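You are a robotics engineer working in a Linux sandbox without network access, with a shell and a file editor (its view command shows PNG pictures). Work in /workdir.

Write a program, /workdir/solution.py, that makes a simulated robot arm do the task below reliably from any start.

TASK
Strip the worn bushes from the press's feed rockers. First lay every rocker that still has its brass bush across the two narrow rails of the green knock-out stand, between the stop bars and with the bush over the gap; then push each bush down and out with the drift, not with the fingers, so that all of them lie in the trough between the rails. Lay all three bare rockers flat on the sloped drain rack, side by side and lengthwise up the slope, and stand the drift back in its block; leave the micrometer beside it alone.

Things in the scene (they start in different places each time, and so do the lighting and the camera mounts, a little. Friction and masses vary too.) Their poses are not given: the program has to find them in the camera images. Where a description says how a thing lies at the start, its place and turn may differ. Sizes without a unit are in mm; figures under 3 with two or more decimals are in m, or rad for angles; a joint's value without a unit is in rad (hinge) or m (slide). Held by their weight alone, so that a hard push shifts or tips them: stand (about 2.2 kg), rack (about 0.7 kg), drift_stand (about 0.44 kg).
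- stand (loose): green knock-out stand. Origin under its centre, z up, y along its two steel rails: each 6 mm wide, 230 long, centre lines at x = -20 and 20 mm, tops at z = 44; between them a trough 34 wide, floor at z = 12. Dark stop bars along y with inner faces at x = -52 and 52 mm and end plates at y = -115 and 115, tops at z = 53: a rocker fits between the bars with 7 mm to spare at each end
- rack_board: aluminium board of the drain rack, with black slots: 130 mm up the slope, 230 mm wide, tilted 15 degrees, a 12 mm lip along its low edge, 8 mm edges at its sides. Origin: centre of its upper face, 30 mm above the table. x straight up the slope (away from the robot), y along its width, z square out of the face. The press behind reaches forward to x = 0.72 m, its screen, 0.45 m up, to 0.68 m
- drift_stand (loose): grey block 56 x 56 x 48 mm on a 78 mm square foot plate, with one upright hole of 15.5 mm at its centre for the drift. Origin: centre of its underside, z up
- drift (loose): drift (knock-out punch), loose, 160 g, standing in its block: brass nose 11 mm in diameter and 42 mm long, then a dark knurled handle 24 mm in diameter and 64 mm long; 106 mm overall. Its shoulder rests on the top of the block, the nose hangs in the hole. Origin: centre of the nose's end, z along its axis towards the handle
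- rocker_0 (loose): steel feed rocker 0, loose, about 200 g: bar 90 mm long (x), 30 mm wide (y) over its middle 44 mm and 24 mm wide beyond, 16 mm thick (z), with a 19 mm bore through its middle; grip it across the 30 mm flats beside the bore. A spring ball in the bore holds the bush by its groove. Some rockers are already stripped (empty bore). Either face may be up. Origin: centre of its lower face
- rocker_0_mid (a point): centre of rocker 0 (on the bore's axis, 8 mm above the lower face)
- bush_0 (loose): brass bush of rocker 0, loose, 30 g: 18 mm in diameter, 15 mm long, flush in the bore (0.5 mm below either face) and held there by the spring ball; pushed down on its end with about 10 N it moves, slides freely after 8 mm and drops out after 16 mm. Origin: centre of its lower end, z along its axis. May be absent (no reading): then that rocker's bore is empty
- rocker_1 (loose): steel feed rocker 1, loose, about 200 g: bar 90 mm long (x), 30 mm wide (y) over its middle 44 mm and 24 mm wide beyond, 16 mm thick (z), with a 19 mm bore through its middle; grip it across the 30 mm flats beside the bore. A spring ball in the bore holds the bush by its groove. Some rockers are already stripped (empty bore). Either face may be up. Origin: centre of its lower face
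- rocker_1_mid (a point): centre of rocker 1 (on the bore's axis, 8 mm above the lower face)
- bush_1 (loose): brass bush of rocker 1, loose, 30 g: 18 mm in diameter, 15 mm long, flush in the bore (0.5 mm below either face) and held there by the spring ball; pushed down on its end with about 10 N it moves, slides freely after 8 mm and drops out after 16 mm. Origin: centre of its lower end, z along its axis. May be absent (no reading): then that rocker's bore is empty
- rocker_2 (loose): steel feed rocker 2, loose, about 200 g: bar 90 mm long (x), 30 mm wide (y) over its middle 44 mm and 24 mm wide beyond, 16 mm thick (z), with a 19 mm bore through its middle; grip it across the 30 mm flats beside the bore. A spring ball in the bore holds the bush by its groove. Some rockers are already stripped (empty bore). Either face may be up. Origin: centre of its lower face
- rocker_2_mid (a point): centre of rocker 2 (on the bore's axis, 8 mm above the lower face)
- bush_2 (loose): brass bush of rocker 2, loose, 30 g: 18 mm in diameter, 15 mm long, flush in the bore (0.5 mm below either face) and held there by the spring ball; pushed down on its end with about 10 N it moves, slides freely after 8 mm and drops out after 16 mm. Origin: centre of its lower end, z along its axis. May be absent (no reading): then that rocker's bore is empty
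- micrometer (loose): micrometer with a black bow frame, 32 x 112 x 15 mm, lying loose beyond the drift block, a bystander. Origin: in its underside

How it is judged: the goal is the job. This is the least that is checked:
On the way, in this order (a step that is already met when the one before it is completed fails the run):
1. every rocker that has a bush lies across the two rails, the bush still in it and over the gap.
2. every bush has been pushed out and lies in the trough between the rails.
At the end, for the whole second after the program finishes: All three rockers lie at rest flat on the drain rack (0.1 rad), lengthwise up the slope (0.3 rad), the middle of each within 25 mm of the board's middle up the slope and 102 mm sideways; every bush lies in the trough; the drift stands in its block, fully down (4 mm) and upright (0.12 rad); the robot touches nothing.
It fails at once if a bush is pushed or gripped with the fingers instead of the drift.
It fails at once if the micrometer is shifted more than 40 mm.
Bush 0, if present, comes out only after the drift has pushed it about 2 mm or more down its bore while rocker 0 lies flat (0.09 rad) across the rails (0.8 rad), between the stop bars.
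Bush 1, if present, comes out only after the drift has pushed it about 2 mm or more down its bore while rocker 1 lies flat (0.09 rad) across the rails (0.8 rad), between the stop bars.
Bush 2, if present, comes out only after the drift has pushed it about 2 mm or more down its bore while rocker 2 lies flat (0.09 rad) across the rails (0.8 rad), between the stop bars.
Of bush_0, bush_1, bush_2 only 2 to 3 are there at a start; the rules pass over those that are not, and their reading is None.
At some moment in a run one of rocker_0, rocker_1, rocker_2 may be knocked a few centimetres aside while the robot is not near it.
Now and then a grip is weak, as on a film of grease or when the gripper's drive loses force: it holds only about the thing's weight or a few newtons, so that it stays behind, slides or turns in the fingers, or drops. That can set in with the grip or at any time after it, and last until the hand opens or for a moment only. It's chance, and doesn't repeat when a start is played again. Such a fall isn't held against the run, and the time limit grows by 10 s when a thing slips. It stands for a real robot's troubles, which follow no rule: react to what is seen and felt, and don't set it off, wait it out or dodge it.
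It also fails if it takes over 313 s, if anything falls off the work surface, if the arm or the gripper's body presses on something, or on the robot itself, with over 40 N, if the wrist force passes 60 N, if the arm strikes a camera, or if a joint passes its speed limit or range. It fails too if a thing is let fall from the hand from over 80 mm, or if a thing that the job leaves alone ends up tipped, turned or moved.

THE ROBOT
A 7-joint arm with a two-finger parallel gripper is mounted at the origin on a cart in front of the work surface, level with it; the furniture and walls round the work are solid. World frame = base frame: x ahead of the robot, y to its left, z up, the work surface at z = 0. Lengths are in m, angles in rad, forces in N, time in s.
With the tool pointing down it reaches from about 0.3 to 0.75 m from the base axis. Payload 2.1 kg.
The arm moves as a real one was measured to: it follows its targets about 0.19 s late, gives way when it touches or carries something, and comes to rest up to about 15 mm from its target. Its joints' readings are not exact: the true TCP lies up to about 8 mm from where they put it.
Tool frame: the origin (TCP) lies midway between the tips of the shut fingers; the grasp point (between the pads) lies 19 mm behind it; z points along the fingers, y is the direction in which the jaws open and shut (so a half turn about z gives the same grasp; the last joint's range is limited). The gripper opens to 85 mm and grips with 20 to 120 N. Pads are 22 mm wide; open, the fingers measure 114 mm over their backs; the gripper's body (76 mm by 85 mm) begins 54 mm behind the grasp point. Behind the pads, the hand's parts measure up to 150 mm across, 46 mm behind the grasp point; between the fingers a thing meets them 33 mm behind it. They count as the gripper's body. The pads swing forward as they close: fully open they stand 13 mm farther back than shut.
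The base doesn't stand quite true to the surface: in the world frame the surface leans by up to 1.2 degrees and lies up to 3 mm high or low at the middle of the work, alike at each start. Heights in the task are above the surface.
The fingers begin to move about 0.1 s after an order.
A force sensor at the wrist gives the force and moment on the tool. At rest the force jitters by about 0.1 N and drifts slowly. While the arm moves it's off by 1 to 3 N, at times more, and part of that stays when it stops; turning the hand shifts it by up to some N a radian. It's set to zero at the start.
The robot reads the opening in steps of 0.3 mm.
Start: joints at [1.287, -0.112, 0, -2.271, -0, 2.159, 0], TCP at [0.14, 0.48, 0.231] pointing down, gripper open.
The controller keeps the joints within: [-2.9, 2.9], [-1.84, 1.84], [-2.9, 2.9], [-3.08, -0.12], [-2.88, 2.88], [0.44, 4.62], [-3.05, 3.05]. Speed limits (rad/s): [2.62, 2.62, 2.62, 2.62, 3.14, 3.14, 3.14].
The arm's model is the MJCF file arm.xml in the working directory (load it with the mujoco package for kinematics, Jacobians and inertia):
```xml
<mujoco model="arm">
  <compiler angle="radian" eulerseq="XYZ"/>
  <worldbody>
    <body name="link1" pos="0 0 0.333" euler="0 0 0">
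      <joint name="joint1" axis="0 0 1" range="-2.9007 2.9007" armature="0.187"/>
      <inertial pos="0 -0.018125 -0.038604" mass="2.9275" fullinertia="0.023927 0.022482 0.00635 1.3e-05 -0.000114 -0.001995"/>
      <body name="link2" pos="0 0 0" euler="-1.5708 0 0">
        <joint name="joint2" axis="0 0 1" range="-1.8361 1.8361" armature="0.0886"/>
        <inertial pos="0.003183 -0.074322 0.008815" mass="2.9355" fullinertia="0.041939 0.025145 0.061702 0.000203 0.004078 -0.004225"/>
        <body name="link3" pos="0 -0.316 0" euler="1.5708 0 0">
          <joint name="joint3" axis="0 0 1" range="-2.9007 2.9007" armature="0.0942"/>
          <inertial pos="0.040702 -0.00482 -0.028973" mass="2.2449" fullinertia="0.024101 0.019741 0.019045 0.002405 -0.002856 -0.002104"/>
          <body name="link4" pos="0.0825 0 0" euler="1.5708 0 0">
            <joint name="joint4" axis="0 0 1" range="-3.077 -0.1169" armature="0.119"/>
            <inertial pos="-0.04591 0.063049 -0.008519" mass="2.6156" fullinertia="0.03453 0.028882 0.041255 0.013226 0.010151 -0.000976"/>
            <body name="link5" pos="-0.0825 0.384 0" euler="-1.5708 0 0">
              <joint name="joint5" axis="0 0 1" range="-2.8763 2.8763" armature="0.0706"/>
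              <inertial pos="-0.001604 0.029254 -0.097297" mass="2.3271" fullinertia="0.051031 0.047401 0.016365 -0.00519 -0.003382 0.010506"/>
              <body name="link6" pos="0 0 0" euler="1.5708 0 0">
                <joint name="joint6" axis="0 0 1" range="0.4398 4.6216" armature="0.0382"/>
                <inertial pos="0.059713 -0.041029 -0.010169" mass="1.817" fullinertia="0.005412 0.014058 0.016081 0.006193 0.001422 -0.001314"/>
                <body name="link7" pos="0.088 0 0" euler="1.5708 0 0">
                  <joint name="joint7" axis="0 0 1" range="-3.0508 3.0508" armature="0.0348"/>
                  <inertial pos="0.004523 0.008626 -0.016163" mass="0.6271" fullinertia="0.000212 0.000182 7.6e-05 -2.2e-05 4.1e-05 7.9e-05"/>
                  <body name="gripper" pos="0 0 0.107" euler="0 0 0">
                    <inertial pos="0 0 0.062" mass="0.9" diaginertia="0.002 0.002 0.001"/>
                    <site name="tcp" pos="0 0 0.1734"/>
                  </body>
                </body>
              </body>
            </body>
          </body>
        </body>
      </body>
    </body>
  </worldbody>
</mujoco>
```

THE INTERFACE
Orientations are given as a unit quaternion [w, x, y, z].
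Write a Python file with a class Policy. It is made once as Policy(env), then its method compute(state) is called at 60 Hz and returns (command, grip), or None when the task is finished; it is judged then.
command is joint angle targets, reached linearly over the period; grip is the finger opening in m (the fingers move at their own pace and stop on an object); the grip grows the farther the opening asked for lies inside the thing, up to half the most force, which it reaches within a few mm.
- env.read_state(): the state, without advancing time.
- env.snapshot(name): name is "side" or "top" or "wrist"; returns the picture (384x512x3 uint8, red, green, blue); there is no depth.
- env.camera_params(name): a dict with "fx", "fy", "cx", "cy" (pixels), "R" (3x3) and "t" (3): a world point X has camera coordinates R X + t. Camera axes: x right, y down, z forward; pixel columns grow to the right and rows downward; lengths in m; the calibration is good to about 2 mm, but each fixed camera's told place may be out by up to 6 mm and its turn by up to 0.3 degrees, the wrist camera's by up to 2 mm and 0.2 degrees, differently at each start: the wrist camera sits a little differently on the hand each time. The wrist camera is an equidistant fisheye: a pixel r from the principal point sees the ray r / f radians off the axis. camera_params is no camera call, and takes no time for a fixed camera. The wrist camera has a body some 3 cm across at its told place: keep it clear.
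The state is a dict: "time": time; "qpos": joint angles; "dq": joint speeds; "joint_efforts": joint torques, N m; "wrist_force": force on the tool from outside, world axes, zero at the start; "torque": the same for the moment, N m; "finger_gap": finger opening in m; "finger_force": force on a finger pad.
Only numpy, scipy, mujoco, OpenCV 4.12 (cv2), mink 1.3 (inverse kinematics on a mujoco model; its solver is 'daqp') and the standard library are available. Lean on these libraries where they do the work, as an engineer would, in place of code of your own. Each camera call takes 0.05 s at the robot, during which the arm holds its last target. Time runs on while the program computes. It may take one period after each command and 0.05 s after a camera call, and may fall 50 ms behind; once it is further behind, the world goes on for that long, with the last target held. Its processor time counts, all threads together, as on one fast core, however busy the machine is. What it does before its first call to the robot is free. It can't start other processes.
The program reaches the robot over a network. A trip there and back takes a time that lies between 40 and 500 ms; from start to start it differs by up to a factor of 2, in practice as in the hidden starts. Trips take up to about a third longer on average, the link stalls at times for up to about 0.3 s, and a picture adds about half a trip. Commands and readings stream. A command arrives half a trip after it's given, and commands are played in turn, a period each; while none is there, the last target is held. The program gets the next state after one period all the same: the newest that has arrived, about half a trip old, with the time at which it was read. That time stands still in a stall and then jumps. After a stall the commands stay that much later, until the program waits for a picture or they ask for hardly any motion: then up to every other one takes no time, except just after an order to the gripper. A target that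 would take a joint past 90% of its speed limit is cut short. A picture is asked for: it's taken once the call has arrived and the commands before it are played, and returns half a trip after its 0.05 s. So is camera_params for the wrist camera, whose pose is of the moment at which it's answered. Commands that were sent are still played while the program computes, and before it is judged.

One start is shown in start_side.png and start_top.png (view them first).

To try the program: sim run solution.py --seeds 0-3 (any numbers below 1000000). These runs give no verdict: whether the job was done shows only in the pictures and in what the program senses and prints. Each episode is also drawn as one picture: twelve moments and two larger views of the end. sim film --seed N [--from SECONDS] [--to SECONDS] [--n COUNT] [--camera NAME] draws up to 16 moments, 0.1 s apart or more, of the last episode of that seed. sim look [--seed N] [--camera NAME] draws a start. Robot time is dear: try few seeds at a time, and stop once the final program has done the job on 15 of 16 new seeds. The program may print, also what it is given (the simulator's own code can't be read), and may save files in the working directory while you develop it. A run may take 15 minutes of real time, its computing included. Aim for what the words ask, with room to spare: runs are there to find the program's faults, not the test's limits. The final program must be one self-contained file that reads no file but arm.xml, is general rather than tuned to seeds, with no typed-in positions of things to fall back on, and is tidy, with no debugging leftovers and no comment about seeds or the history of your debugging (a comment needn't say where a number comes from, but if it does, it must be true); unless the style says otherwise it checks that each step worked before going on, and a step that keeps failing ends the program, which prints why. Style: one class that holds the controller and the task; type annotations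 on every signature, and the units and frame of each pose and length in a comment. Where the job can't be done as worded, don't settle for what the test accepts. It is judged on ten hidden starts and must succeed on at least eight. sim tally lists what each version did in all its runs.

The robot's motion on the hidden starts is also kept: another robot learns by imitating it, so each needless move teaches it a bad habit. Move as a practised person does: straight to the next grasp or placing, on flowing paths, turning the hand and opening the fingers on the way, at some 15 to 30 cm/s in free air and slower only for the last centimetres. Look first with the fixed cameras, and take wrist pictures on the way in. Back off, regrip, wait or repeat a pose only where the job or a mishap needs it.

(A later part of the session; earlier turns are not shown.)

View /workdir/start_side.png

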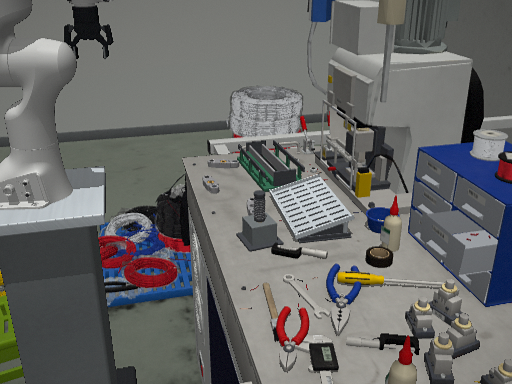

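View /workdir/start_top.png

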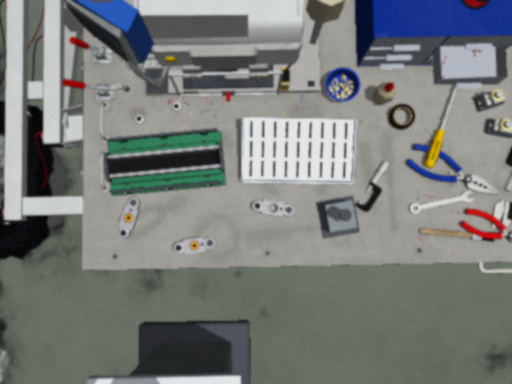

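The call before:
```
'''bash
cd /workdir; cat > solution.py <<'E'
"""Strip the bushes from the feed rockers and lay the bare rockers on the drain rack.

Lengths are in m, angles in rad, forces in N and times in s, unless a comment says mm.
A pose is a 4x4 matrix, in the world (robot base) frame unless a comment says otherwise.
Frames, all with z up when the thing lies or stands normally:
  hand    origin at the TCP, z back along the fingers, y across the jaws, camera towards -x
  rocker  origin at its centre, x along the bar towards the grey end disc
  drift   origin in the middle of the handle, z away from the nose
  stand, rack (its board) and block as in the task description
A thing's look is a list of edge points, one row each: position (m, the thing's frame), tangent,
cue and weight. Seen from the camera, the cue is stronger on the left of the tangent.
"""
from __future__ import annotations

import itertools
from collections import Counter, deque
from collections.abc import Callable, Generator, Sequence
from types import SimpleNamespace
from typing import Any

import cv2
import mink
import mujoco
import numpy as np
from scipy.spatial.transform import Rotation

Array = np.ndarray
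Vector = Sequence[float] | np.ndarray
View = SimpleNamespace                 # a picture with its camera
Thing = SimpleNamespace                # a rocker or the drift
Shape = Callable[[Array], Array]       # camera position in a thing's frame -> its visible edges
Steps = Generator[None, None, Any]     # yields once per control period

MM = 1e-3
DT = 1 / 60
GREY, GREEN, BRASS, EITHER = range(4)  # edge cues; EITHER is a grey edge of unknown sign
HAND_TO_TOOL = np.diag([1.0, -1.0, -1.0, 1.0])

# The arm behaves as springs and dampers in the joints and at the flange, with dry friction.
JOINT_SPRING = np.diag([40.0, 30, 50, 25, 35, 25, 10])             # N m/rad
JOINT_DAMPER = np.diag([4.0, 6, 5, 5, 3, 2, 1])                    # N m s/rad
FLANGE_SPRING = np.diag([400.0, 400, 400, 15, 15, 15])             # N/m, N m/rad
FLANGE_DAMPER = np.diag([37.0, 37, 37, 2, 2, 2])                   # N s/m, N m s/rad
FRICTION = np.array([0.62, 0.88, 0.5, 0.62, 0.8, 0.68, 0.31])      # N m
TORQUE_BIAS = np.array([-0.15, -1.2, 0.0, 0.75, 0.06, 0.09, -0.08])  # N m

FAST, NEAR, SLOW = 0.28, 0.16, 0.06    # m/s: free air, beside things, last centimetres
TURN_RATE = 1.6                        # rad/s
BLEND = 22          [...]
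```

View /workdir/m.png

```text
looks/top0.png None 0.79 [0.63, 0.77, 0.83, 0.67, 0.45, 0.47] [True, True, True] [ 557.3 -306.5] 0.2087775443090464 -1.357117316704806
looks/top1.png None 0.73 [0.67, 0.84, 0.76, 0.7, 0.45, 0.47] [True, True, True] [ 585.1 -264. ] 2.210479606669126 2.616901136225164
looks/top2.png None 0.73 [0.65, 0.64, 0.62, 0.59, 0.46, 0.44] [False, True, True] [586.1 -15.1] -1.2200515524517324 -4.595710236292831
looks/top3.png None 0.72 [0.65, 0.65, 0.61, 0.65, 0.37, 0.49] [True, True, True] [ 594.6 -289.1] 0.7201368130400265 -4.139298283731663
looks/top4.png None 0.71 [0.66, 0.84, 0.76, 0.63, 0.38, 0.44] [True, True, True] [ 565.2 -279.8] 2.0892597214419735 2.8979541795272588
looks/top5.png None 0.72 [0.67, 0.59, 0.54, 0.6, 0.4, 0.42] [False, True, True] [576.3 -19.2] 3.2839709099301087 -5.4825262925182
looks/top6.png None 0.72 [0.63, 0.6, 0.66, 0.61, 0.35, 0.4] [True, True, True] [592.9 -15.2] -3.68557901170336 -4.129530554629274
looks/top7.png None 0.73 [0.68, 0.76, 0.81, 0.68, 0.4, 0.43] [True, True, True] [ 545.  -261.7] -3.847282322296579 -0.11925912439192589
looks/top8.png None 0.73 [0.63, 0.69, 0.64, 0.61, 0.49, 0.41] [True, True, True] [566.3  -7.5] 0.25895079536394494 1.340500040866934
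looks/top9.png None 0.71 [0.6, 0.58, 0.55, 0.52, 0.4, 0.3] [True, True, False] [ 582.1 -296.7] 1.4480570599807912 2.9902378489054255
looks/top10.png None 0.71 [0.6, 0.53, 0.56, 0.62, 0.4, 0.34] [True, True, False] [577.8   1.7] -4.095231954945511 3.0392611917086363
looks/top11.png None 0.68 [0.61, 0.83, 0.75, 0.47, 0.36, 0.45] [True, True, False] [559.6 -21.3] 0.6761662128096619 4.166661291797123
looks/top12.png None 0.68 [0.67, 0.55, 0.54, 0.65, 0.48, 0.44] [False, True, True] [594.2 -35.1] -0.3864104811053135 -6.007504407381389
looks/top13.png None 0.69 [0.66, 0.83, 0.74, 0.64, 0.38, 0.4] [False, True, True] [584.6 -37.9] -1.5261914139408421 -4.739669930610994
looks/top14.png None 0.68 [0.58, 0.82, 0.75, 0.55, 0.46, 0.34] [True, False, True] [571.3 -26.9] 5.008463075017367 0.8099689667578652
looks/top15.png None 0.69 [0.63, 0.76, 0.82, 0.5, 0.36, 0.33] [True, True, True] [581.1 -26.3] 3.679152055169885 5.004936474714805
looks/top16.png None 0.7 [0.64, 0.59, 0.63, 0.59, 0.43, 0.38] [True, True, True] [589.5 -27.1] -2.506224142817594 -2.6704626309069828
looks/top17.png None 0.71 [0.64, 0.82, 0.74, 0.64, 0.41, 0.32] [True, True, False] [590.3 -24.7] -1.6744594969451985 -5.673642478713633
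looks/top18.png None 0.73 [0.63, 0.57, 0.62, 0.58, 0.33, 0.39] [True, True, False] [568.9 -49.3] 1.7308002072000892 -5.397825717501407
looks/top19.png None 0.72 [0.62, 0.61, 0.58, 0.6, 0.35, 0.45] [True, True, True] [592.7 -25.6] 0.08264421434861777 -4.842952692990383
looks/top20.png None 0.77 [0.61, 0.7, 0.66, 0.58, 0.25, 0.29] [True, True, False] [591.8 -17.4] 1.6586344082503715 -2.3469848567295797
looks/top21.png None 0.77 [0.6, 0.58, 0.54, 0.58, 0.3, 0.33] [True, False, True] [564.8  -6.1] 1.8603938958682875 -3.2507729507760152
looks/top22.png None 0.73 [0.65, 0.56, 0.52, 0.6, 0.32, 0.43] [True, True, False] [ 545.6 -279.2] 3.00974108950655 -4.713999158176844
looks/top23.png None 0.66 [0.63, 0.58, 0.62, 0.59, 0.47, 0.39] [True, True, True] [545.5  -7.9] -0.3219111216702006 -1.5461593178255468
looks/top24.png None 0.59 [0.64, 0.79, 0.72, 0.76, 0.41, 0.37] [True, True, False] [ 586.5 -287.1] -4.345906561727989 0.7866404043732238
looks/top25.png None 0.6 [0.57, 0.62, 0.59, 0.61, 0.41, 0.38] [False, True, True] [582.9 -23. ] -3.7471081534431816 1.1430031005522236
looks/top26.png None 0.75 [0.6, 0.69, 0.65, 0.55, 0.46, 0.46] [True, False, True] [548.7 -12.5] -1.7394681703476402 -3.0609646083672803
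looks/top27.png None 0.76 [0.64, 0.53, 0.56, 0.69, 0.37, 0.38] [False, True, True] [603.5 -19.4] 3.3838354044641927 1.424771193937831
looks/top28.png None 0.79 [0.63, 0.83, 0.76, 0.59, 0.31, 0.47] [True, True, True] [ 573.8 -252.7] 5.1865326453471825 -3.2887449244020295
looks/top29.png None 0.78 [0.63, 0.73, 0.68, 0.57, 0.42, 0.47] [True, True, True] [576.8 -48.1] 3.0471042958163785 -4.646786167687994
looks/top30.png None 0.71 [0.61, 0.58, 0.56, 0.57, 0.39, 0.3] [True, True, False] [ 599.3 -286.5] -7.445971844078508 -5.4087957787844445
looks/top31.png None 0.71 [0.62, 0.63, 0.58, 0.59, 0.35, 0.5] [False, True, True] [584.1 -11.6] 0.9670306052151324 0.8192602222129964
```

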